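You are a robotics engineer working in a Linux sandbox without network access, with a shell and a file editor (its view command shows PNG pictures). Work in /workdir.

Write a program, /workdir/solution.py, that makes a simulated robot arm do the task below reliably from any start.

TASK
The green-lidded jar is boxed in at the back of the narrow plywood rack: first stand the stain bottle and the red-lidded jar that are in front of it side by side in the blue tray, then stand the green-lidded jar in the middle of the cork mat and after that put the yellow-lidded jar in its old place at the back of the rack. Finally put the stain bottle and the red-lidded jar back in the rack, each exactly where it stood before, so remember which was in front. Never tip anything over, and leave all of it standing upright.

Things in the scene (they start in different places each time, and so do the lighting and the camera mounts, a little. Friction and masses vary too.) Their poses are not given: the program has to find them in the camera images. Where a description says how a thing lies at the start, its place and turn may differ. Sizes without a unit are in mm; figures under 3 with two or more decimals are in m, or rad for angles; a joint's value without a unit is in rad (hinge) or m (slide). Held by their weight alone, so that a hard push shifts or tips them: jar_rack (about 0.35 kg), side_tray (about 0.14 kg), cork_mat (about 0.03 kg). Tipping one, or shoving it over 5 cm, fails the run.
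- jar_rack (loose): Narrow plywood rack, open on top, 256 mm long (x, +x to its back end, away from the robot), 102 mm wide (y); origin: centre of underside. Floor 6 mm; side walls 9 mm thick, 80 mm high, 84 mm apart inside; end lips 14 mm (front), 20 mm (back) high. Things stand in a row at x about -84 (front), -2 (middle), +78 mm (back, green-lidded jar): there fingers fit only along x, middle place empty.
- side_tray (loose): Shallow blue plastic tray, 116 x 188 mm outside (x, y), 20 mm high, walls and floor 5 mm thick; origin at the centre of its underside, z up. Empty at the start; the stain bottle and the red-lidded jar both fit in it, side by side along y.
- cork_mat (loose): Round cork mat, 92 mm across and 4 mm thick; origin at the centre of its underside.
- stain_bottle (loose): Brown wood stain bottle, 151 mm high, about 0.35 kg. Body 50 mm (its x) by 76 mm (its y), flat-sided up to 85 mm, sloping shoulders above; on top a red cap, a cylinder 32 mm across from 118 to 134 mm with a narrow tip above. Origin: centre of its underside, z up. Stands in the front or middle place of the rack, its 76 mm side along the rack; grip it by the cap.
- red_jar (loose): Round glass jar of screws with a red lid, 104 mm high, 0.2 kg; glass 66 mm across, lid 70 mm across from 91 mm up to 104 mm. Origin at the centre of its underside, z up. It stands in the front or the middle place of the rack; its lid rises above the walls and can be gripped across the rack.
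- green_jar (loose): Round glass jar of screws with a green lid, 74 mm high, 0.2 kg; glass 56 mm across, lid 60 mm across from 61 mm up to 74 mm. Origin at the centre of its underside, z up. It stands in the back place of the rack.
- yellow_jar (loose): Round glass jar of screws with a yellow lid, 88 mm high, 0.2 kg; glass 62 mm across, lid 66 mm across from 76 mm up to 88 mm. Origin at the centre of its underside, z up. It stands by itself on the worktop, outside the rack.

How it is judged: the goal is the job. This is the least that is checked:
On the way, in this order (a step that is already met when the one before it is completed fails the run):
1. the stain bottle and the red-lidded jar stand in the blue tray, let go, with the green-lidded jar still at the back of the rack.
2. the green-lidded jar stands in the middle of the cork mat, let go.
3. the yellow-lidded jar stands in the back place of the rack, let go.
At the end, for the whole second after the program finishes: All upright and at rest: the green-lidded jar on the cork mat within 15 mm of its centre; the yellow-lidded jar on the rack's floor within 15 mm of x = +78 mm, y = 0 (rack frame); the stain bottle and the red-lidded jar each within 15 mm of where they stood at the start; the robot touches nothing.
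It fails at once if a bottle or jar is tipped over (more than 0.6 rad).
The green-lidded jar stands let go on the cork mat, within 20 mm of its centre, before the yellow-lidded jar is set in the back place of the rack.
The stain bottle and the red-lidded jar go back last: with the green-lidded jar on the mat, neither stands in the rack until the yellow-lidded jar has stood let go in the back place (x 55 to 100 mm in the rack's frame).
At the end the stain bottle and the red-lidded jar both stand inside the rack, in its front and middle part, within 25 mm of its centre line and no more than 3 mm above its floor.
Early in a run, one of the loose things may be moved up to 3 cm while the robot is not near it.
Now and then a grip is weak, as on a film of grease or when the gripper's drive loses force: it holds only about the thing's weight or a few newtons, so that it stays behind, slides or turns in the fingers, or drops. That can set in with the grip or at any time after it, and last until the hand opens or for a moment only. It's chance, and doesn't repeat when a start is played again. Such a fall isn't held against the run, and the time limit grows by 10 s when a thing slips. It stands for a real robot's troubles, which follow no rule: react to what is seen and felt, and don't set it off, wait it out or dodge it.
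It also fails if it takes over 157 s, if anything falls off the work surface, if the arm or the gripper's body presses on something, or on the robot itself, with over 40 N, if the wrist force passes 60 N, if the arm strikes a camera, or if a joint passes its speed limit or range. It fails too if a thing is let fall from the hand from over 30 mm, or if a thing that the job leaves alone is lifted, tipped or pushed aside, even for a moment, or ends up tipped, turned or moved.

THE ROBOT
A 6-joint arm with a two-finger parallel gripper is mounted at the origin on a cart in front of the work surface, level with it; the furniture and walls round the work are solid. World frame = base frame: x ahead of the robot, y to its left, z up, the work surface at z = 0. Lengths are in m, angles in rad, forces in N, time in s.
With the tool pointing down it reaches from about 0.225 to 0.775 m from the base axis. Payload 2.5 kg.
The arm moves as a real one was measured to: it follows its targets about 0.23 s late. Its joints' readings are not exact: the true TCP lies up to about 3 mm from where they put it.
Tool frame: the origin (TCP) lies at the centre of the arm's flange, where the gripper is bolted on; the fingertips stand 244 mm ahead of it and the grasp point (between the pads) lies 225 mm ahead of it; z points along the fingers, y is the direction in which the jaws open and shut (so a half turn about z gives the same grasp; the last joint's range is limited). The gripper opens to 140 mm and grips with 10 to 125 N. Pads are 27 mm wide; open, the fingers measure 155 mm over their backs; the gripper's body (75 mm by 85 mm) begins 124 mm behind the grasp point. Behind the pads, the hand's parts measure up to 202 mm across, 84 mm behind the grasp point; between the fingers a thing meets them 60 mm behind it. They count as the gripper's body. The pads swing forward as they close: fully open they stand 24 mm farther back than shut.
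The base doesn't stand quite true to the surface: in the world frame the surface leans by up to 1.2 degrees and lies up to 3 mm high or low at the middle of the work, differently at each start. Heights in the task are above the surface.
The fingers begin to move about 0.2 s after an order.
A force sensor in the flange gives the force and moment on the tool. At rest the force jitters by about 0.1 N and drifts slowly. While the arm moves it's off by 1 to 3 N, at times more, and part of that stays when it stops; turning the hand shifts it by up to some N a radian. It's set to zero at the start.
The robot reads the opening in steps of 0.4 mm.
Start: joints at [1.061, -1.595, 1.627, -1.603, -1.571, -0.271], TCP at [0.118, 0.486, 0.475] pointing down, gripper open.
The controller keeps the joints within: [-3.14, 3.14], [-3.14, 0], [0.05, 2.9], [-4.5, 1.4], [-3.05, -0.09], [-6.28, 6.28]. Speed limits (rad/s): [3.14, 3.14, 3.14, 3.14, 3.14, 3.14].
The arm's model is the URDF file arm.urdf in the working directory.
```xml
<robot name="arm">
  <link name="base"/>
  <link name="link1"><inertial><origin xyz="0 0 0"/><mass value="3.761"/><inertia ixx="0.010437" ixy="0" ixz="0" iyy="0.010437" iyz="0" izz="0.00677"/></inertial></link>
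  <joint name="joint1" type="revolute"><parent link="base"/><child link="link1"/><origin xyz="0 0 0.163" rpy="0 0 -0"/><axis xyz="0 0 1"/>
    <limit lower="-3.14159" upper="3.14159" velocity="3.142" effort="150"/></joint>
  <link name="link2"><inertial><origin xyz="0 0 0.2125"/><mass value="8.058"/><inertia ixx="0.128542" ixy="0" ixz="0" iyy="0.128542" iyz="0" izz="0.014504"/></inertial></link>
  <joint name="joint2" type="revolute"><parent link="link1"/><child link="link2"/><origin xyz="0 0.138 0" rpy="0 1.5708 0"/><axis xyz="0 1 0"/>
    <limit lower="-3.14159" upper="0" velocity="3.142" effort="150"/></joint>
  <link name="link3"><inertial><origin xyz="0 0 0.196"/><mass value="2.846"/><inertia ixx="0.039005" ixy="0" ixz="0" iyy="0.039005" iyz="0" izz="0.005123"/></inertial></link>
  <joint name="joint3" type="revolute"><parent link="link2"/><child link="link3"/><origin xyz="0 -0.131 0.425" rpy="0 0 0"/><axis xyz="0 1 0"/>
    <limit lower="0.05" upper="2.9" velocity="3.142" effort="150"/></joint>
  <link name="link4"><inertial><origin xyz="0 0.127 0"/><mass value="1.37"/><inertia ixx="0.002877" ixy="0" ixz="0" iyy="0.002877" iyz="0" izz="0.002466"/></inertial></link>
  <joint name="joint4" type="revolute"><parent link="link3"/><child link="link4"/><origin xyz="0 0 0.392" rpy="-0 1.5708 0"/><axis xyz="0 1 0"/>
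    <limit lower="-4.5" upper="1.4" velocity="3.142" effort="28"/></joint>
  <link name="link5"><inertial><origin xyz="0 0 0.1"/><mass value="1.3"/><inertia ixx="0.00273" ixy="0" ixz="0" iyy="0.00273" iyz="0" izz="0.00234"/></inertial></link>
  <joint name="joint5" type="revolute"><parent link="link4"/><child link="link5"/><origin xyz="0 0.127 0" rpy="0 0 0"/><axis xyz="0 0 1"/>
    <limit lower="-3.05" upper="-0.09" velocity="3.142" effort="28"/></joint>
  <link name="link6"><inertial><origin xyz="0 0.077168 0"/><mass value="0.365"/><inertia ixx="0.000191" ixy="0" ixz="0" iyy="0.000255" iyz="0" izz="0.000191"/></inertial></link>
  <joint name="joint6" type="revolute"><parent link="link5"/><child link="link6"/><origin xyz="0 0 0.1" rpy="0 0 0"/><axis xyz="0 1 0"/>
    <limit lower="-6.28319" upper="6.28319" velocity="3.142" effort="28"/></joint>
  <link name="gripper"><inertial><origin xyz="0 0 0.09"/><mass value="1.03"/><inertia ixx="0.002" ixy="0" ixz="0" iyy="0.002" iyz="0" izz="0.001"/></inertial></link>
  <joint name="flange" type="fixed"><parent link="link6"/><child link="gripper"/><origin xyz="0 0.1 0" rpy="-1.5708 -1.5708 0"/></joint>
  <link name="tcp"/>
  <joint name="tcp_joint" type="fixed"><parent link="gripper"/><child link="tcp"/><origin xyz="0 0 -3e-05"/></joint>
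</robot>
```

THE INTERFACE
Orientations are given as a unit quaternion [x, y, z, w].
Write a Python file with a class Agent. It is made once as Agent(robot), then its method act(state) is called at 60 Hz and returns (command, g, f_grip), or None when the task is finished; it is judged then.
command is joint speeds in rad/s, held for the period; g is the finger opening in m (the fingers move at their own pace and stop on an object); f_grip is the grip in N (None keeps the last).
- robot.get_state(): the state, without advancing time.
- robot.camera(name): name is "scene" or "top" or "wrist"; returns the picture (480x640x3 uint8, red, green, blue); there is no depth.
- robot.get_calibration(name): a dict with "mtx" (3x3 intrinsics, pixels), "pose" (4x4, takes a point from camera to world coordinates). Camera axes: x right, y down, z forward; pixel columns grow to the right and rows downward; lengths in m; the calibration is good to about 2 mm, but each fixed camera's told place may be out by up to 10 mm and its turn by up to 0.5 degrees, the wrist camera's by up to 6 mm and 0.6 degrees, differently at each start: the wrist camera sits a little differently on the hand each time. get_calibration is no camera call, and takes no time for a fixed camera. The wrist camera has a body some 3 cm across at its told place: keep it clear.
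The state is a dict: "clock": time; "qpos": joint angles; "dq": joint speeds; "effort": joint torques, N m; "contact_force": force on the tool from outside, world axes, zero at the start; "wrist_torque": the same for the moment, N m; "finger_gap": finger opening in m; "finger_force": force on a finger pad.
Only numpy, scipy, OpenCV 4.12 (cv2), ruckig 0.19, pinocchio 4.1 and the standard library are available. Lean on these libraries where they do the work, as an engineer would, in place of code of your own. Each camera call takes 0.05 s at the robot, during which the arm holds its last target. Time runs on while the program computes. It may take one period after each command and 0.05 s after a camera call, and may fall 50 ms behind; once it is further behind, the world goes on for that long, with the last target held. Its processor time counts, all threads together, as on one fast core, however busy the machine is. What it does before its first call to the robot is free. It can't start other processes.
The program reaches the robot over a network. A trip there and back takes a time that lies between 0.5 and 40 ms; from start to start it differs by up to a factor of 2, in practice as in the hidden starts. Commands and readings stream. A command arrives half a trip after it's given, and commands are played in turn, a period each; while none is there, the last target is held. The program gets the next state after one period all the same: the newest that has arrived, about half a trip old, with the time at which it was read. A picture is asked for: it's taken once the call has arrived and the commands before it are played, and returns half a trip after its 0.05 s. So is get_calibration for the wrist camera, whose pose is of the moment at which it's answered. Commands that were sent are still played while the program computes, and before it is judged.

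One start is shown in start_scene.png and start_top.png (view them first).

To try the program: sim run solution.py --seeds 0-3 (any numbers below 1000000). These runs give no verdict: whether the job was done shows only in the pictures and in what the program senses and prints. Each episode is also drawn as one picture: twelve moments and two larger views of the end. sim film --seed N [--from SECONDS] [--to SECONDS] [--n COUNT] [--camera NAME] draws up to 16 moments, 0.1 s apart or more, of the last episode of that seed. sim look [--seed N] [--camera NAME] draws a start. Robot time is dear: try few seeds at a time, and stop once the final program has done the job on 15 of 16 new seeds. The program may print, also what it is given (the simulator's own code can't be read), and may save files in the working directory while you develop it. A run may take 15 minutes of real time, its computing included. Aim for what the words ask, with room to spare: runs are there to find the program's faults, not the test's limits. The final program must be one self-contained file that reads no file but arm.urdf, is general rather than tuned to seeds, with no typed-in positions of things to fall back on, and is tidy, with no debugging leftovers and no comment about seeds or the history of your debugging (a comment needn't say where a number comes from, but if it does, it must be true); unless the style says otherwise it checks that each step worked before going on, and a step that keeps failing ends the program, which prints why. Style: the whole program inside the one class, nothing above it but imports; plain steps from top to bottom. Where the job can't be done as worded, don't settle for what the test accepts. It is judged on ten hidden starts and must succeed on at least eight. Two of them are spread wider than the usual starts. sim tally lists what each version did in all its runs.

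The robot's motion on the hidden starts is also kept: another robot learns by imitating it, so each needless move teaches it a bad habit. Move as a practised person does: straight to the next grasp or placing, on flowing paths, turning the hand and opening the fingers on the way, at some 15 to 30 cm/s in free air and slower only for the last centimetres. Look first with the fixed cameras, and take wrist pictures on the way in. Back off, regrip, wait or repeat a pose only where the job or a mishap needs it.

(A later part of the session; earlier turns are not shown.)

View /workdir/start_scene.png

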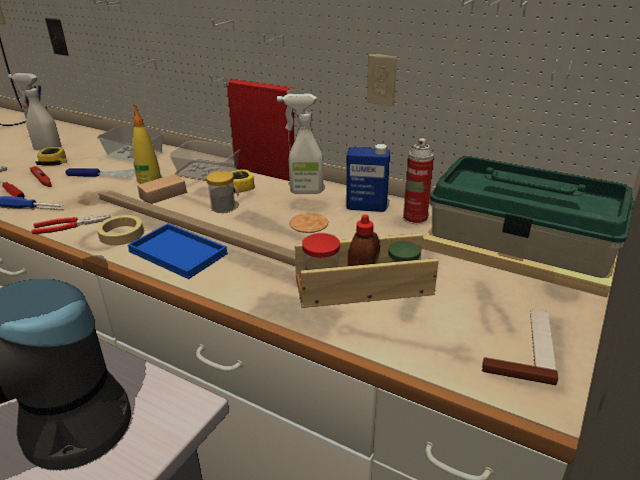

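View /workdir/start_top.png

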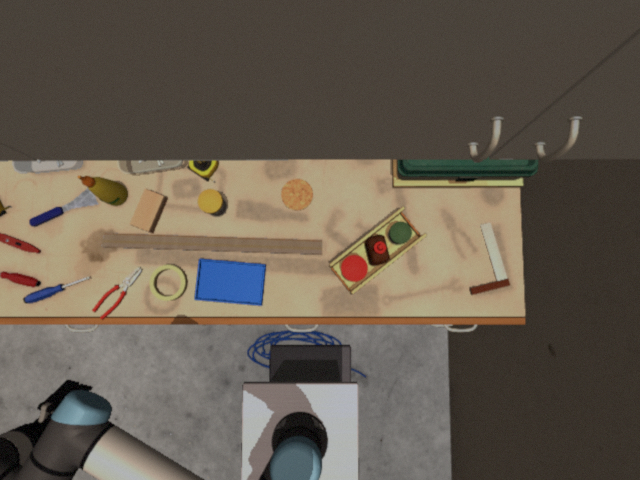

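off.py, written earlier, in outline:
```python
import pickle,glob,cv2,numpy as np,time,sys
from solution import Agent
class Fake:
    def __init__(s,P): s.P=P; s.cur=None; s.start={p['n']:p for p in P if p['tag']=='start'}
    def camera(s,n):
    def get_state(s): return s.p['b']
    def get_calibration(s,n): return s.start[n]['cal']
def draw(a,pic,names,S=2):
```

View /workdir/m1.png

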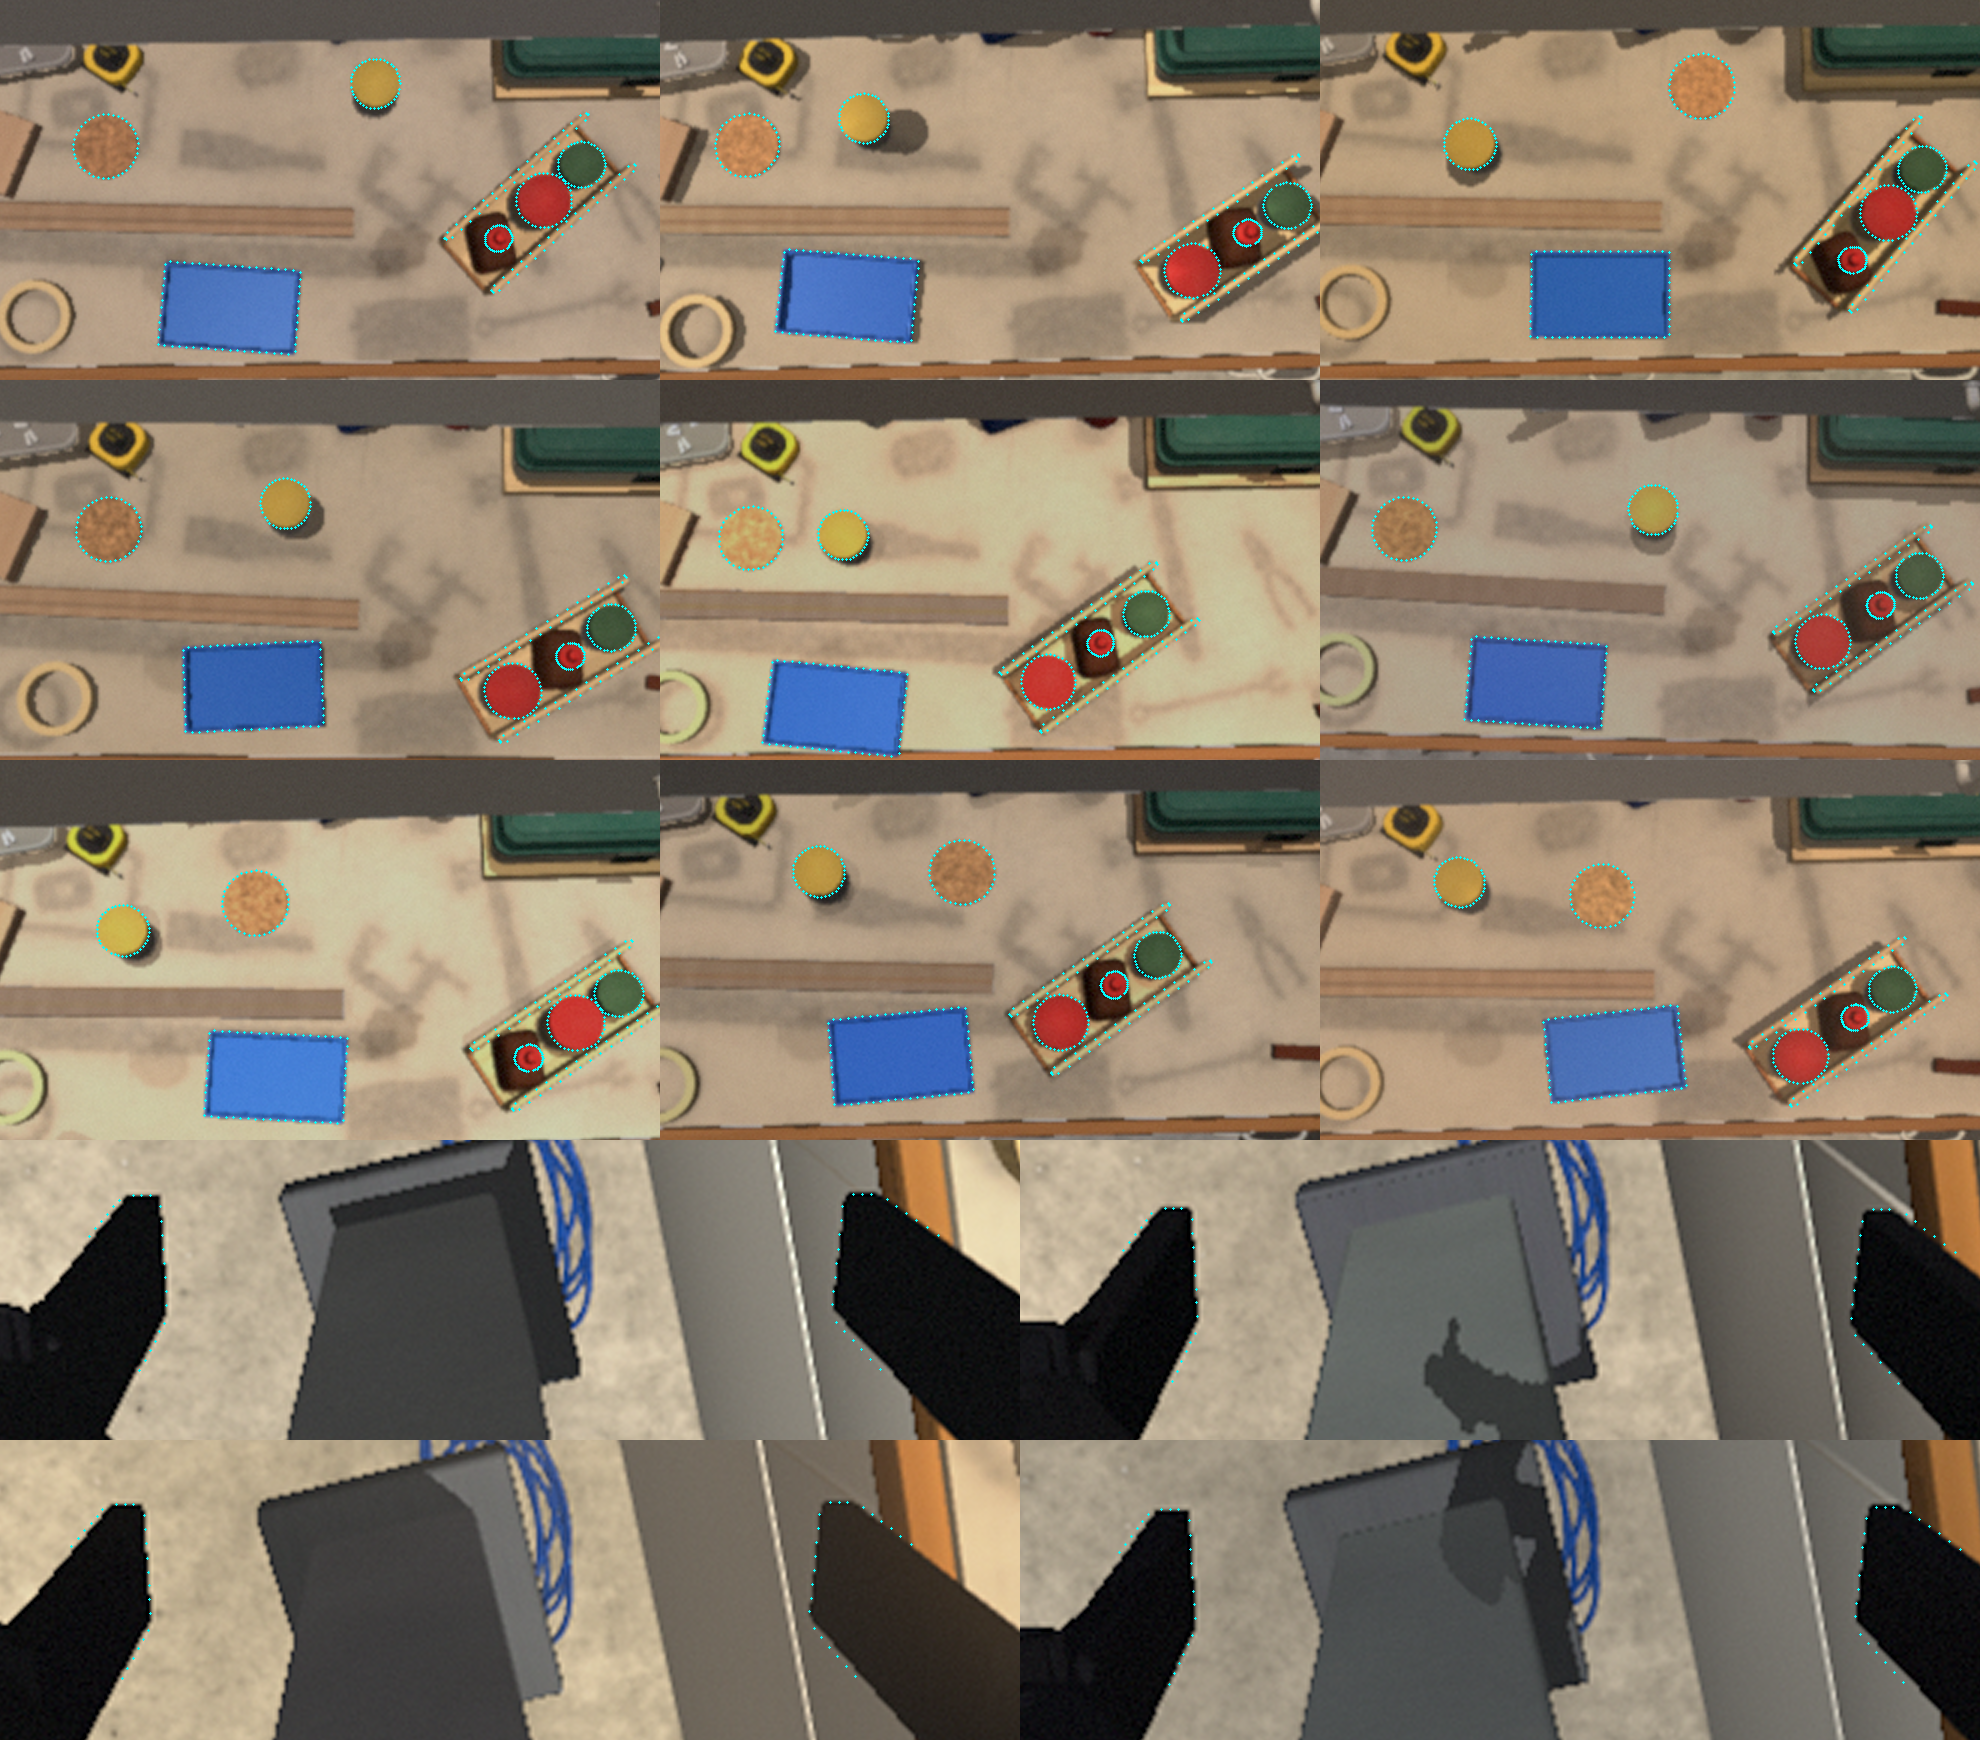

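```bash
cd /workdir; cat > off2.py <<'E'
from off import *
ims=[]
for f in sorted(glob.glob('data/ex_*')):
    log,P=pickle.load(open(f,'rb'));r,a=make(P);o=a.survey();print(o,'wrist',a.x[a.slot['wrist']]*1e3)
    row=[]
    for p in P[3:]:
        if p['n']!='wrist' or p['tag'][:3] in('cab','tra','mid'): continue
        r.cur=p;t=time.process_time();pic=a.picture('wrist');seen=a.look(['rack','tray','yellow','mat'],picture=pic);t=time.process_time()-t
        print('  %-7s %.3f'%(p['tag'],t),''.join(n[:2]+' ' for n in seen).ljust(22),'w',a.x[a.slot['wrist']]*1e3,'s',a.x[a.slot['surface']]*1e3,'rack',a.x[a.slot['rack']]*1e3,'j',a.x[a.slot['jitter']]*1e3,'b',a.x[a.slot['bloom']])
        if p['tag'][:4]=='rack': row.append(draw(a,pic,seen,2)[220:760,330:1000])
    print('   ',*[(n,a.x[a.slot[n]]*1e3) for n in ('red','bottle','green','tray','yellow','mat')])
    ims+=row[:2]
if len(ims)%3: ims=ims[:len(ims)//3*3]
cv2.imwrite('m1.png',np.vstack([np.hstack(ims[i:i+3]) for i in range(0,9,3)])[...,::-1])
E
python off2.py
```

View /workdir/m1.png

```text
['bottle', 'red'] wrist [ 3.6 -3.1  1.6  1.2  1.7  2.3]
  moving  0.034 tr ye ma               w [ 3.7 -2.6  1.4  3.5  1.2  3.2] s [ -1.9 -14.2  13.7] rack [ 519.4 -351.7    0.1 -722.5] j [ 3.8  0.   0.  -2.1] b [-0.5]
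  moving  0.037 tr ye ma               w [ 3.8 -2.6  1.4  3.6  0.9  3.9] s [ -2.5 -13.4  17.5] rack [ 518.8 -354.4    0.1 -723.1] j [ 1.1 -0.5  0.3 -3. ] b [-0.2]
  moving  0.043 ra bo re gr tr ma      w [ 3.9 -2.2  1.3  5.6  0.8  4.6] s [-3.9 -6.3 23.3] rack [ 520.1 -355.6    0.  -741.1] j [-0.7 -0.8  0.5 -2.1] b [-0.6]
  rack22  0.030 ra bo re gr ma         w [ 4.3 -2.1  1.2  6.  -0.9  5.9] s [-4.  -6.5 26.2] rack [ 517.7 -354.2    0.2 -741.5] j [-0.1 -0.2  0.2 -0.3] b [-0.8]
  rack19  0.033 ra bo re gr ma         w [ 4.3 -2.1  1.2  6.4 -0.9  5.9] s [-4.2 -6.2 27.4] rack [ 517.7 -354.2    0.3 -740.1] j [-0.1  0.   0.2 -0.1] b [-0.8]
  rack22b 0.031 ra bo re gr tr ma      w [ 3.6 -2.5  1.3  4.5  1.8  6.4] s [-4.5 -6.8 23.7] rack [ 518.3 -354.7    0.3 -740.4] j [-0.1  0.1  0.3 -0.3] b [-0.7]
    ('red', array([-2.5, -0.2,  5.8,  0. ])) ('bottle', array([ -85. ,   -2.1,    6.3, -425.7])) ('green', array([78.9,  0.2,  5.9,  0. ])) ('tray', array([410. ,   7.4,  -0.2, -15.6])) ('yellow', array([620.5, 195.8,  -0.5,   0. ])) ('mat', array([ 713. , -117.6,   -0.4,    0. ]))
['bottle', 'red'] wrist [ 0.1 -1.2  3.5  0.5 -0.4  1.6]
  moving  0.033 tr ma                  w [ 0.2 -1.9  3.5 -2.7 -0.5  1.6] s [-4.5 -7.5 -6.4] rack [ 544.9 -314.5    0.1 -867.6] j [-1.   0.1  0.2  0.3] b [-0.4]
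  moving  0.038 tr ma                  w [ 0.5 -1.5  3.3 -0.9 -1.7  2.1] s [-5.5 -8.4 -8. ] rack [ 544.1 -315.2    0.1 -867.3] j [-0.3 -0.4  0.2 -4. ] b [-0.2]
  moving  0.043 ra bo re gr ye         w [ 0.5 -1.2  3.2  0.6 -2.   2.2] s [-7.1 -4.2 -6.3] rack [ 544.3 -311.6   -0.3 -856.9] j [-1.3  0.1  0.2 -0.7] b [-0.8]
  rack    0.030 ra bo re gr ye         w [ 0.6 -0.8  3.1  2.4 -2.5  2.6] s [-7.1 -2.3 -7. ] rack [ 543.3 -310.    -0.2 -857.8] j [-0.1 -0.1  0.1 -0.1] b [-0.7]
  rackb   0.028 ra bo re gr            w [-0.3 -0.8  3.2  2.7  1.5  2.9] s [ -7.    0.6 -10.2] rack [ 543.9 -309.6   -0.4 -855.6] j [-0.1  0.   0.3 -0.2] b [-1.]
  moving  0.033 ra bo re gr tr ye      w [-0.7 -0.8  3.3  2.7  3.5  3.3] s [ -7.    1.7 -12.6] rack [ 544.2 -309.3    0.1 -857.4] j [ 0.4 -0.4 -0.2  0.1] b [-0.6]
  mat     0.028 tr ye ma               w [-0.7 -1.   3.3  2.2  3.8  6.1] s [ -6.3   1.6 -12.6] rack [ 544.6 -309.7   -0.4 -862.2] j [ 0.2 -0.4 -0.3 -0.1] b [-0.2]
    ('red', array([-0.2, -1.4,  6. ,  0. ])) ('bottle', array([ -83.8,    1.4,    6.4, -515. ])) ('green', array([78.2, -0.2,  5.8,  0. ])) ('tray', array([390.4, 113.3,  -0.3, -76.9])) ('yellow', array([710.2, -92.9,   0.2,   0. ])) ('mat', array([643.3, 294.8,  -0.2,   0. ]))
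['bottle', 'red'] wrist [-0.1  1.4 -2.6 -0.8  0.2  4.5]
  moving  0.032 tr                     w [ 0.2  1.4 -2.6 -0.6 -0.9  5.3] s [ -1.6 -17.    7.5] rack [  485.4  -350.8     0.2 -1015.2] j [-1.5  1.4  0.  -4.3] b [-0.1]
  moving  0.037 tr ma                  w [ 0.3  1.  -2.5 -2.4 -1.   6.7] s [ -0.9 -14.7  22.3] rack [  483.4  -358.      0.2 -1009.6] j [ 9.1 -0.4 -0.1 -7.2] b [-0.4]
  moving  0.045 ra bo re tr ma         w [ 0.5  1.2 -2.6 -1.2 -1.7  8. ] s [ -1.7 -14.4  17.7] rack [  485.4  -359.7     0.2 -1020.8] j [ 1.5 -0.3  0.1 -4.7] b [-0.7]
  rack    0.031 ra bo re gr            w [ 0.5  1.5 -2.7  0.1 -1.7  8.3] s [ -1.9 -12.6  18.2] rack [  485.5  -360.1     0.1 -1019.2] j [-0.  -0.1  0.1 -0.1] b [-0.9]
  rackb   0.029 ra bo re gr            w [ 0.2  1.9 -2.7  2.3 -0.3  8.6] s [-1.7 -8.3 18.9] rack [  485.3  -359.2     0.2 -1017.2] j [-0.   0.1  0.2 -0.2] b [-0.9]
  moving  0.034 ra bo re gr tr ma      w [-0.   2.  -2.7  2.8  0.4  9. ] s [-1.8 -8.  18. ] rack [  485.5  -359.1     0.6 -1020.2] j [-0.1  0.3 -0.  -1.8] b [-0.8]
  mat     0.031 tr ye ma               w [-0.   2.  -2.6  2.9  0.7 10. ] s [-1.2 -7.3 17.8] rack [  485.6  -359.5     0.3 -1022.2] j [ 0.  -0.3 -0.1  0. ] b [-0.1]
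    ('red', array([-0.2,  0.8,  5.9,  0. ])) ('bottle', array([ -81.7,   -2.1,    6.3, -422.8])) ('green', array([77.5,  0.1,  5.8,  0. ])) ('tray', array([421.2,  49.4,  -0.4, -73. ])) ('yellow', array([625.9, 230.1,  -0. ,   0. ])) ('mat', array([677.2,  60.4,  -0.1,   0. ]))
['red', 'bottle'] wrist [-1.4 -4.2 -0.3  1.6 -0.6 -1.9]
  moving  0.031 tr                     w [-1.7 -4.5 -0.3  0.3  0.8 -1.9] s [-2.9 -6.2  0.6] rack [  494.5  -370.5     0.1 -1013.3] j [ 2.2 -0.2  0.2 -0.3] b [-0.2]
  moving  0.035 tr                     w [-1.4 -4.6 -0.3 -0.3 -0.2 -1.2] s [-3.4 -2.1 -0. ] rack [  492.1  -372.8     0.1 -1013.7] j [ 0.1 -0.5  0.1 -2.8] b [-0.1]
  moving  0.038 ra re                  w [-1.3 -4.6 -0.5 -0.1 -0.9 -1. ] s [-5.7  7.3  1.2] rack [  492.5  -370.2    -0.3 -1018.6] j [-0.3  0.1  0.2 -0.2] b [-0.5]
  rack    0.040 ra bo re gr            w [-1.  -4.4 -0.6  0.7 -1.9 -0.8] s [-5.7  8.6  0.5] rack [  491.   -367.5    -0.3 -1018.6] j [-0.1  0.   0.1 -0. ] b [-0.3]
  rackb   0.028 ra bo re gr            w [-1.1 -4.7 -0.7 -0.2 -2.  -0.8] s [-5.3 10.5 -1.1] rack [  490.6  -366.8    -0.  -1018.4] j [ 0.   0.3  0.1 -0. ] b [-0.4]
  moving  0.030 ra bo re gr tr         w [-0.7 -4.6 -0.7  0.5 -3.7 -0.4] s [-5.2 10.3 -0.3] rack [  490.5  -367.3    -0.1 -1020.6] j [ 0.5  1.1 -0.   1.5] b [-0.4]
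  mat     0.027 tr ye ma               w [-0.6 -4.7 -0.7  0.4 -3.8  0.7] s [-4.8 10.4  0.9] rack [  490.3  -368.     -0.3 -1021.3] j [-0.  -0.3 -0.1 -0.2] b [-0.1]
    ('red', array([-82.8,  -1.1,   6.1,   0. ])) ('bottle', array([  -1.6,    1.9,    6.4, -460.2])) ('green', array([80.1,  0.3,  5.7,  0. ])) ('tray', array([ 429.3,  169.4,    0.6, -103.9])) ('yellow', array([667.8, 134.4,  -0.2,   0. ])) ('mat', array([638.1, 343. ,  -0.5,   0. ]))
['red', 'bottle'] wrist [-1.4  3.6  0.2 -2.  -1.1 -2.7]
  moving  0.032 tr ma                  w [-0.9  3.3  0.2 -3.5 -3.3 -2.4] s [-0.8 -1.9  3.9] rack [ 468.2 -182.7    0.1 -981.3] j [ 1.4 -0.  -0.1 -1.5] b [-0.2]
  moving  0.037 tr ye ma               w [-1.   3.2  0.2 -3.6 -2.9 -1.5] s [-1.2  2.   6.4] rack [ 468.4 -183.5    0.1 -979.5] j [ 1.  -0.2  0.  -5.3] b [-0.3]
  moving  0.039 ra re tr ye            w [-0.7  3.4  0.1 -2.4 -3.9 -0.6] s [-2.7  5.8  6.9] rack [ 468.4 -183.1   -0.2 -959.3] j [-0.2 -0.1  0.4 -3.4] b [-0.5]
  rack    0.041 ra bo re gr tr         w [-0.3  3.4 -0.1 -2.3 -5.4 -0.1] s [-3.1  7.6  8.2] rack [ 468.1 -182.3   -0.1 -956.3] j [-0.1 -0.   0.2 -0.2] b [-0.4]
  rackb   0.030 ra bo re gr tr         w [-1.1  3.5 -0.  -1.4 -2.2  0.3] s [-3.2 10.7  6.9] rack [ 468.1 -181.6   -0.2 -954. ] j [0.1 0.2 0.  0.1] b [-0.8]
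  moving  0.031 ra bo re gr tr         w [-1.2  3.6 -0.  -1.  -1.9  0.4] s [-3.4 10.7  7.4] rack [ 468.2 -181.4   -0.1 -955.4] j [ 0.   0.3  0.3 -0.3] b [-0.7]
  mat     0.031 re tr ye ma            w [-1.1  3.5 -0.  -1.4 -2.5  0. ] s [-3.4  9.9  7.9] rack [ 467.9 -181.5   -0.2 -955.2] j [-0.1 -0.1  0.1 -0. ] b [-0.3]
    ('red', array([-84. ,   1.3,   6. ,   0. ])) ('bottle', array([ -2.8,   1.4,   6.3, 286.7])) ('green', array([79.3, -1.6,  5.8,  0. ])) ('tray', array([ 393.5,  182.1,   -0.5, -105.3])) ('yellow', array([626.1, 163.1,   0. ,   0. ])) ('mat', array([659. , 296.9,   0.1,   0. ]))
['red', 'bottle'] wrist [-1.6 -2.3  4.9  0.9 -0.7  3.2]
  moving  0.033 tr ma                  w [-1.5 -2.4  5.   0.1 -1.3  3.2] s [ 0.7 -8.3 10.4] rack [ 518.6 -341.6    0.1 -956.3] j [ 0.4  0.2 -0.1 -0.2] b [-0.2]
  moving  0.037 tr ma                  w [-1.4 -2.4  4.9  0.5 -1.7  3.6] s [ 0.3 -7.7 12. ] rack [ 516.9 -342.9    0.1 -956.3] j [ 0.1 -0.4  0.1 -2.4] b [-0.3]
  moving  0.045 ra re tr ye            w [-1.6 -2.3  4.9  0.7 -0.7  4.2] s [-0.8 -7.4 22.7] rack [ 516.7 -341.5    0.7 -924.7] j [-1.1 -0.2  0.2 -3. ] b [-0.9]
  rack    0.044 ra bo re gr ye         w [-1.2 -2.4  4.8  0.4 -2.4  4.8] s [-1.  -6.  23.3] rack [ 515.2 -339.8    0.5 -923.8] j [-0.1 -0.1  0.2 -0.2] b [-0.5]
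  rackb   0.031 ra bo re gr            w [-1.8 -2.6  4.9 -0.4  0.2  5.1] s [-1.1 -5.6 21.3] rack [ 515.6 -339.6    0.2 -923.3] j [-0.   0.1  0.3 -0. ] b [-0.8]
  moving  0.035 ra bo re gr tr ye      w [-2.1 -2.3  4.9  1.1  1.6  5.2] s [-1.2 -4.  20.1] rack [ 515.9 -339.9    0.6 -924.2] j [ 0.4 -0.3  0.3 -1.3] b [-0.6]
  mat     0.034 tr ye ma               w [-2.1 -2.4  5.   0.9  1.8  7.1] s [-0.6 -3.6 20.5] rack [ 515.9 -340.5    0.1 -927.5] j [ 0.1 -0.5 -0.2 -0.1] b [-0.2]
    ('red', array([-85.5,   2.5,   6. ,   0. ])) ('bottle', array([  -3.3,   -2.4,    6.3, -624.6])) ('green', array([77.9, -2.4,  5.8,  0. ])) ('tray', array([390.8, 105.8,  -0.1, -36.2])) ('yellow', array([643.8, -44. ,  -0.3,   0. ])) ('mat', array([624.5, 317.8,   0.2,   0. ]))
['red', 'bottle'] wrist [ 1.2 -1.3  2.8  0.5  0.   1.3]
  moving  0.031 tr                     w [ 1.4 -1.2  2.7  1.  -0.6  1.5] s [-0.6 -4.3  2.7] rack [ 510.5 -216.3    0.1 -973.4] j [ 0.6  0.4 -0.  -1.2] b [-0.]
  moving  0.038 tr ye                  w [ 1.8 -1.2  2.7  0.8 -2.5  2. ] s [-0.3  0.3 -3.2] rack [ 510.  -217.     0.1 -974.1] j [-0.4 -0.5 -0.  -2. ] b [-0.3]
  moving  0.044 ra bo re tr ma         w [ 2.  -1.1  2.6  1.5 -3.1  3. ] s [-1.8  4.  -2.6] rack [ 509.3 -216.6   -0.  -967.1] j [-1.1 -0.2  0.3 -2.4] b [-0.4]
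  rack    0.033 ra bo re gr tr ma      w [ 2.4 -0.9  2.5  2.7 -4.7  4.1] s [-2.2  4.  -1.5] rack [ 507.7 -215.5    0.  -969.3] j [-0.2 -0.3  0.3 -0.3] b [-0.5]
  rackb   0.033 ra bo re gr tr ma      w [ 1.7 -0.2  2.3  6.7 -2.3  4.5] s [-2.   9.3 -3. ] rack [ 507.1 -214.3   -0.2 -968.6] j [-0.1  0.4  0.1 -0.4] b [-0.7]
  moving  0.034 ra bo re gr tr ma      w [ 1.7 -0.1  2.3  6.8 -2.3  4.5] s [-2.1  9.7 -2.9] rack [ 507.3 -214.2    0.  -967.8] j [ 0.1 -0.5  0.2 -0.1] b [-0.5]
  mat     0.033 re tr ye ma            w [ 2.  -0.2  2.3  6.9 -2.6  7. ] s [-1.9  9.8 -2.8] rack [ 507.7 -214.9   -0.1 -971.1] j [ 0.3 -0.4 -0.1 -0.2] b [-0.2]
    ('red', array([-82.3,   0.9,   5.9,   0. ])) ('bottle', array([  -3.3,    0.5,    6.3, -450.4])) ('green', array([77.7, -0.1,  5.8,  0. ])) ('tray', array([423.4,  66.3,  -0.4,  84. ])) ('yellow', array([689.4, 177.4,   0.4,   0. ])) ('mat', array([682.2, -19. ,  -0.3,   0. ]))
```

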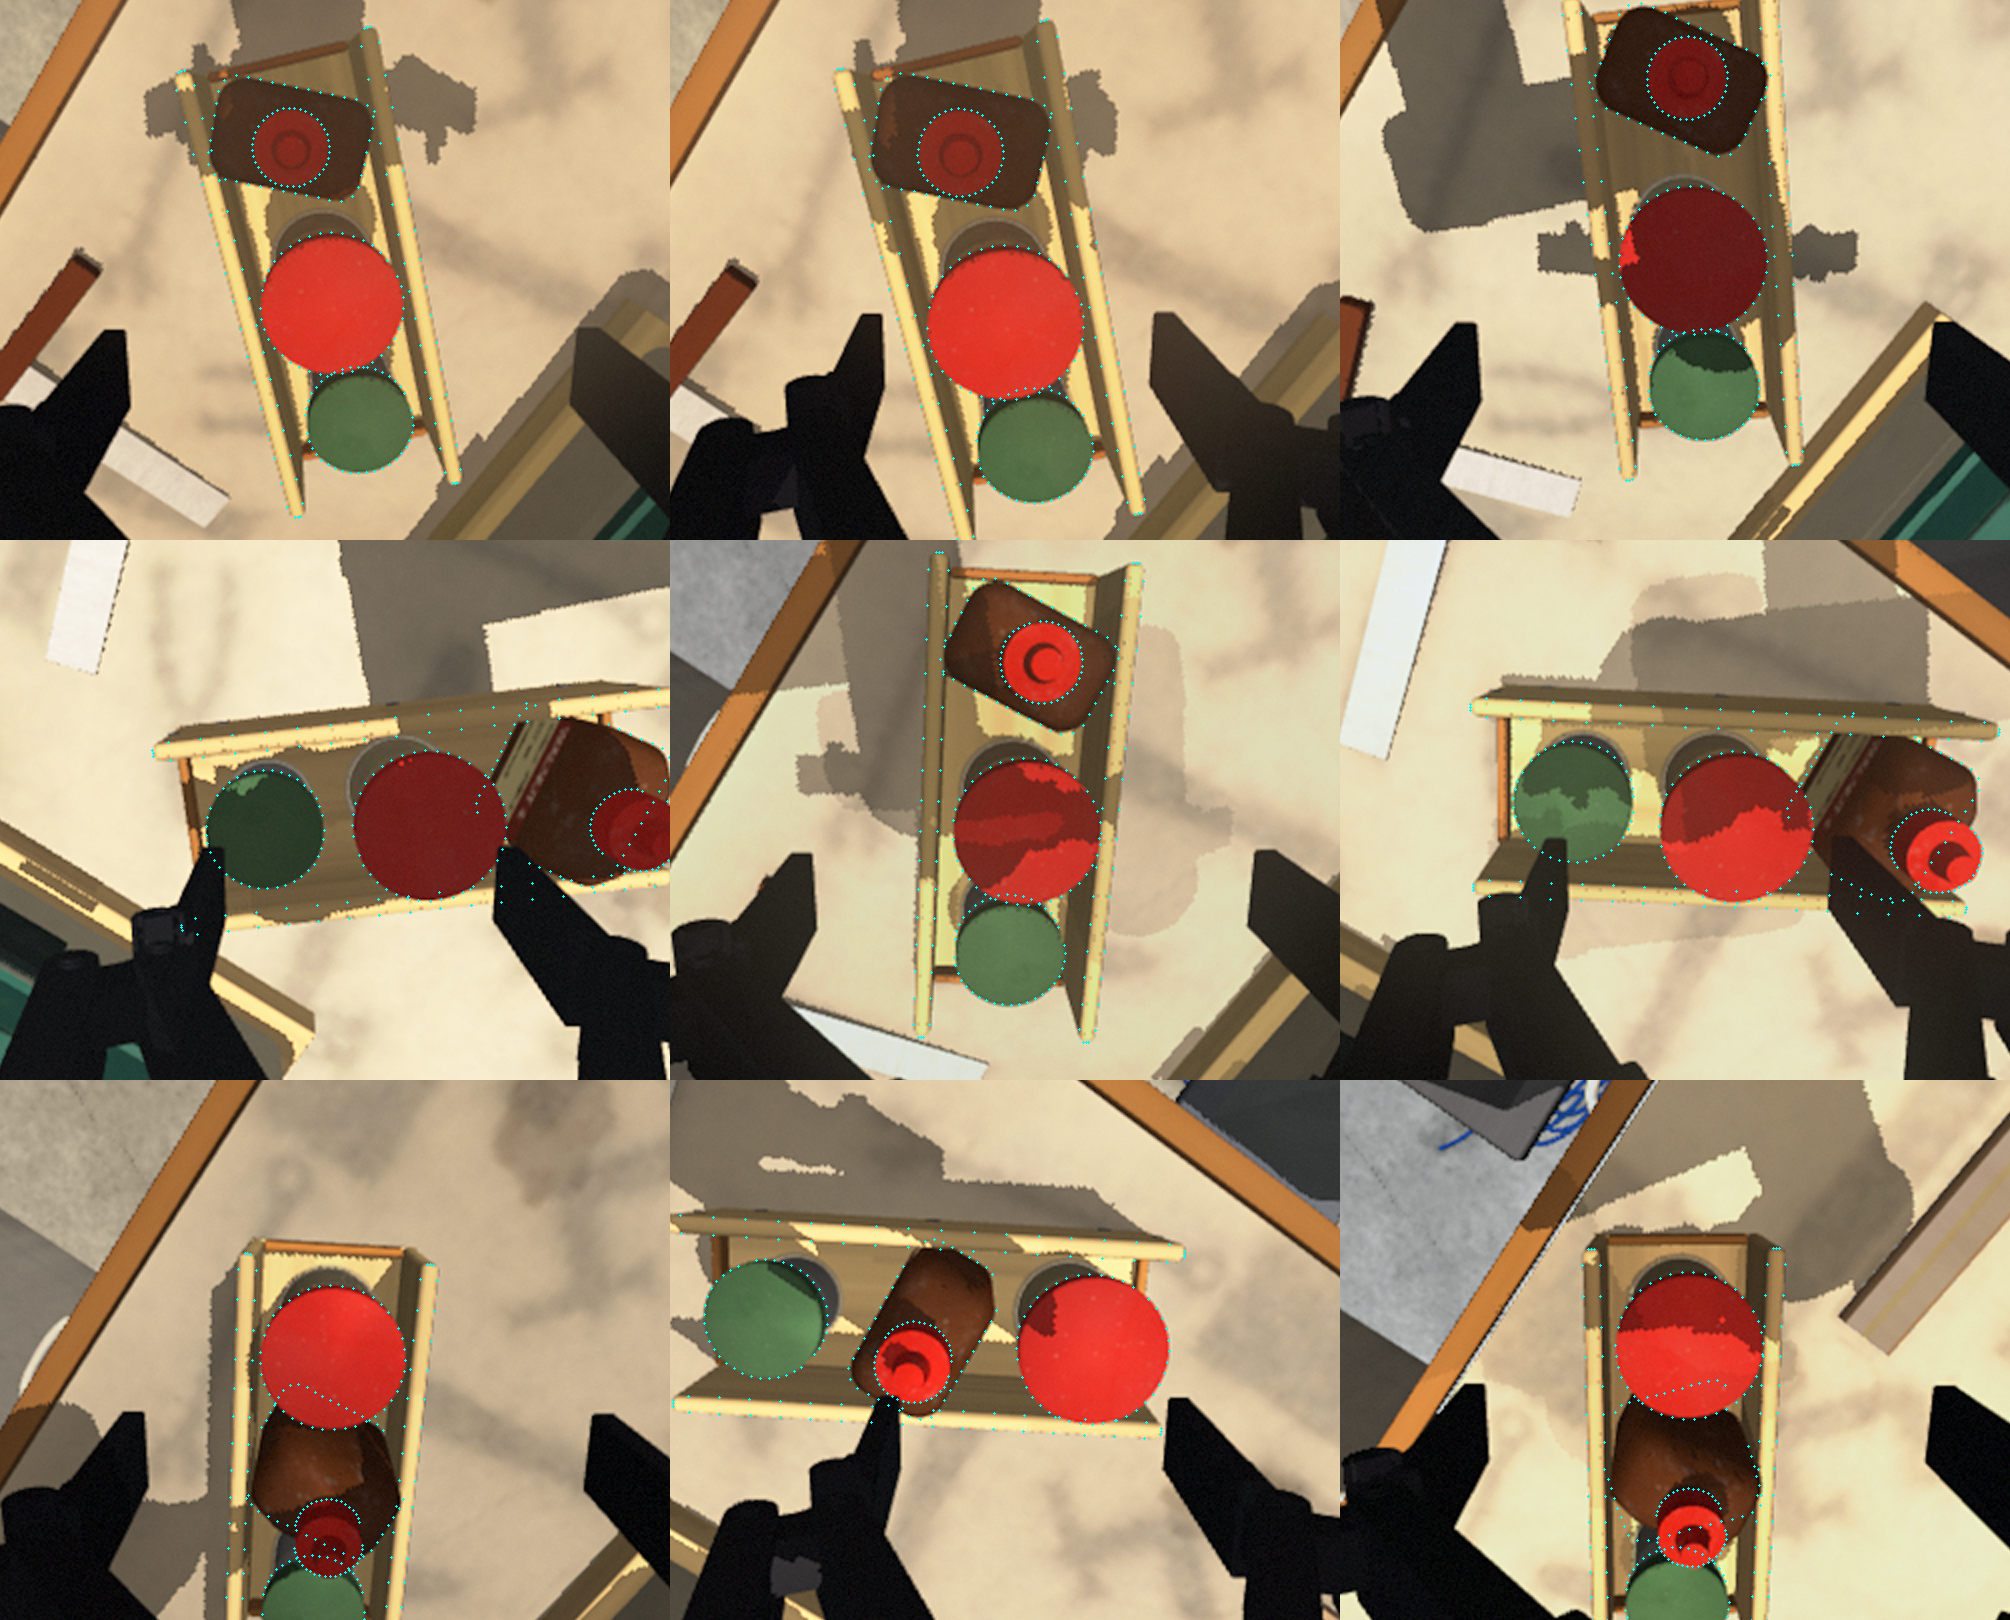

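```bash
cd /workdir; cat > ba.py <<'E'
from off import *
import pinocchio as pin
np.set_printoptions(precision=2)
# linearised batch: global params + per-run params, using edges found at each run's filter state
G=['k1','f','cx','cy','dt','b_red','b_green','b_yellow','b_cap','b_mat','b_tray','b_body','rack_in','rack_out','rack_end','fy_in','fx','fy_out','splay','ztip','tk1']
runs=[]
for f in sorted(glob.glob('data/ex_*')):
    log,P=pickle.load(open(f,'rb'));r,a=make(P);rec=[]
    om=a.measure
    def meas(pic,name,guess):
        ok=om(pic,name,guess)
        if ok and pic['camera']=='wrist': rec.append((pic,name,r.p,a.x.copy()))
        return ok
    a.measure=meas;a.survey()
    for p in P[3:]:
        if p['n']=='wrist' and p['tag'][:3] not in('cab',): r.cur=p;a.look(['rack','tray','yellow','mat'])
    pics=[];rows=[];n=len(a.x);xf=a.x.copy();xf[a.slot['jitter']]=0;xf[a.slot['bloom']]=0
    for pic,name,p,x in rec:
        if not any(pic is q for q in pics): pics.append(pic)
        k=[pic is q for q in pics].index(True)
        if name in('mat','yellow') and np.abs(x-xf)[a.slot[name]].max()>.006: continue
        parts=a.outline(pic,name,x);pts,px,nr=(np.vstack([q[i] for q in parts]) for i in range(3))
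        # recover found mask
        import types
        src=a.edges(pic,name,x); off,J,_=src
        Jall=[];pose=a.seen_from(pic,name,x)
        i=a.slot['wrist'][0];col=np.sum((a.project(pic,a.seen_from(pic,name,x+1e-5*(np.arange(n)==i)),pts)-px)*nr,1)/1e-5
        idx=np.array([np.argmin(np.abs(col-c)) for c in J[:,i]])
        if name=='bottle': m=idx<40;idx,off,J=idx[m],off[m],J[m]
        pts,px,nr=pts[idx],px[idx],nr[idx];K=a.lens['wrist'];u=(px-K[:2,2])/K[0,0]
        g=np.zeros((len(idx),len(G)));un=np.sum(u*nr,1)*K[0,0]
        g[:,0]=un*(u**2).sum(1);g[:,1]=un;g[:,2:4]=nr
        def dpts(d): return np.sum((a.project(pic,pose,pts+d*1e-3)-px)*nr,1)
        def dq(d):
            q=p['b']['qpos']-.05*p['b']['dq'];pp=dict(pic,hand=a.hand_at(q+d).homogeneous)
            return np.sum((a.project(pp,a.seen_from(pp,name,x),pts)-px)*nr,1)
        g[:,4]=dq(p['b']['dq']*1e-3)
        sg=np.sign(pts[:,1:2])*[0,1,0];sx=np.sign(pts[:,:1])*[1,0,0];Y=np.abs(pts[:,1])
        if name=='rack':
            g[:,12]=dpts(sg)*(Y<.043);g[:,13]=dpts(sg)*(Y>.05);g[:,14]=dpts(sx)*(np.abs(pts[:,0])>.125)
        elif name=='fingers':
            g[:,16]=dpts(sx);g[:,17]=dpts(sg)*(Y>.077);g[:,18]=dpts(sg*(pts[:,2:]-.005)/.025);g[:,19]=dpts(np.array([0,0,1.]))
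        else:
            t=np.vstack([q[1] for q in a.parts[name]])[idx];g[:,G.index('b_'+name.replace('bottle','cap'))]=dpts(np.c_[t[:,1],-t[:,0],0*Y])
        J=J.copy();J[:,a.slot['bloom']]=0
        y=off+J@(x-xf);jj=J[:,a.slot['jitter']].copy();J[:,a.slot['jitter']]=0
        rows.append((g,np.c_[J,np.array([dq(np.eye(6)[j]*1e-3)*1e3 for j in range(6)]).T],jj,k,y,name))
    runs.append((a,xf,rows,len(pics)))
nl=n+6+40;N=len(G)+nl*len(runs);H=[];y=[];names=[];sig=np.ones(N);mu=np.zeros(N)
sig[:len(G)]=[.05,.01,2,2,30]+[2]*(len(G)-5)
for i,(a,xf,rows,_) in enumerate(runs):
    o=len(G)+i*nl
    for g,J,jj,k,yy,nm in rows:
        h=np.zeros((len(yy),N));h[:,:len(G)]=g;h[:,o:o+n+6]=J;h[:,o+n+6+4*k:o+n+10+4*k]=jj;H.append(h);y.append(yy);names+=[nm]*len(yy)
    s=np.full(n,.05)
    for nm in a.parts: s[a.slot[nm][2]]=1e-4
    s[a.slot['fingers']]=1e-6;s[a.slot['wrist']]=[.0035]*3+[.005]*3;s[a.slot['surface']]=[.003,.012,.012]
    m=np.zeros(n)
    for k in('wrist','surface','fingers'): m[a.slot[k]]=-xf[a.slot[k]]
    for nm in a.parts:
        if nm!='fingers': m[a.slot[nm][2]]=a.FLOOR[a.parent[nm]]-xf[a.slot[nm][2]]
    sig[o:o+nl]=np.r_[s,[.0015]*6,[.0003,.0003,.0002,.0005]*10];mu[o:o+n]=m
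H=np.vstack(H);y=np.concatenate(y);names=np.array(names);res=y*0
for it in range(8):
    w=4/(1+(res/.8)**2)**2;C=np.linalg.inv(H.T*w@H+np.diag(sig**-2));d=C@(H.T@(w*y)+mu/sig**2);res=y-H@d
for i,k in enumerate(G): print(k,round(d[i],4),'+-',round(C[i,i]**.5,4))
print({k:round(float(np.median(np.abs(res[names==k]))),2) for k in set(names)})
for i,(a,xf,rows,k) in enumerate(runs):
    o=len(G)+i*nl;x=xf+d[o:o+n];print(x[a.slot['wrist']]*1e3,x[a.slot['surface']]*1e3,d[o+n:o+n+6]*1e3,np.abs(d[o+n+6:o+nl]).max()*1e3)
E
python ba.py
```

```text
k1 -0.0029 +- 0.0004
f -0.0056 +- 0.0012
cx 0.2349 +- 0.1738
cy 0.4198 +- 0.2573
dt -2.2958 +- 0.2243
b_red -0.625 +- 0.0254
b_green -0.8394 +- 0.0305
b_yellow -0.648 +- 0.0356
b_cap -0.3979 +- 0.0188
b_mat -0.7559 +- 0.0428
b_tray -0.5159 +- 0.0376
b_body 0.0 +- 2.0
rack_in 0.1679 +- 0.0299
rack_out -0.475 +- 0.034
rack_end -0.7838 +- 0.0834
fy_in 0.0 +- 2.0
fx -0.4993 +- 0.0601
fy_out -1.1007 +- 0.1048
splay 0.3339 +- 0.1126
ztip 1.5641 +- 0.8028
tk1 0.0 +- 2.0
{np.str_('green'): 0.22, np.str_('yellow'): 0.12, np.str_('red'): 0.2, np.str_('mat'): 0.19, np.str_('fingers'): 0.21, np.str_('rack'): 0.26, np.str_('tray'): 0.16, np.str_('bottle'): 0.14}
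[ 5.78 -3.28  1.91 -3.76 -4.66 13.54] [ 1.   -3.6  14.49] [ 1.35 -0.65  0.05  1.56  5.29  6.23] 2.1683674339088124
[-0.46  0.02  3.91  0.79  3.66  6.02] [ -3.91   6.02 -18.2 ] [-0.33  1.05  1.79  1.46  0.72  2.15] 0.5316852051830967
[ 0.05  3.13 -2.9   2.16  0.38  8.22] [ 3.46 -4.26 11.4 ] [-0.01  0.02  1.02  1.41  1.89  1.02] 1.3615333575153903
[-0.04 -2.87 -0.76  3.42 -5.46 -2.15] [-0.63 13.03  2.39] [ 0.15  1.34 -0.34  0.74  2.11  1.56] 1.021760883128546
[-0.87  5.04  0.15 -0.28 -2.33  0.2 ] [ 0.17 14.13  2.25] [ 0.02 -1.82  2.3   1.74  0.32  1.29] 0.6934554677430621
[-1.91 -1.22  5.55 -0.29  1.87  5.83] [ 2.04  1.75 16.92] [-0.02  1.    2.07  1.33  2.21  1.33] 0.3977162195907963
[ 2.58  0.78  2.49  6.28 -4.06  8.98] [  2.2   14.86 -10.48] [ 0.03 -1.42  1.73  0.88  0.73  2.39] 0.5837291696488556
```

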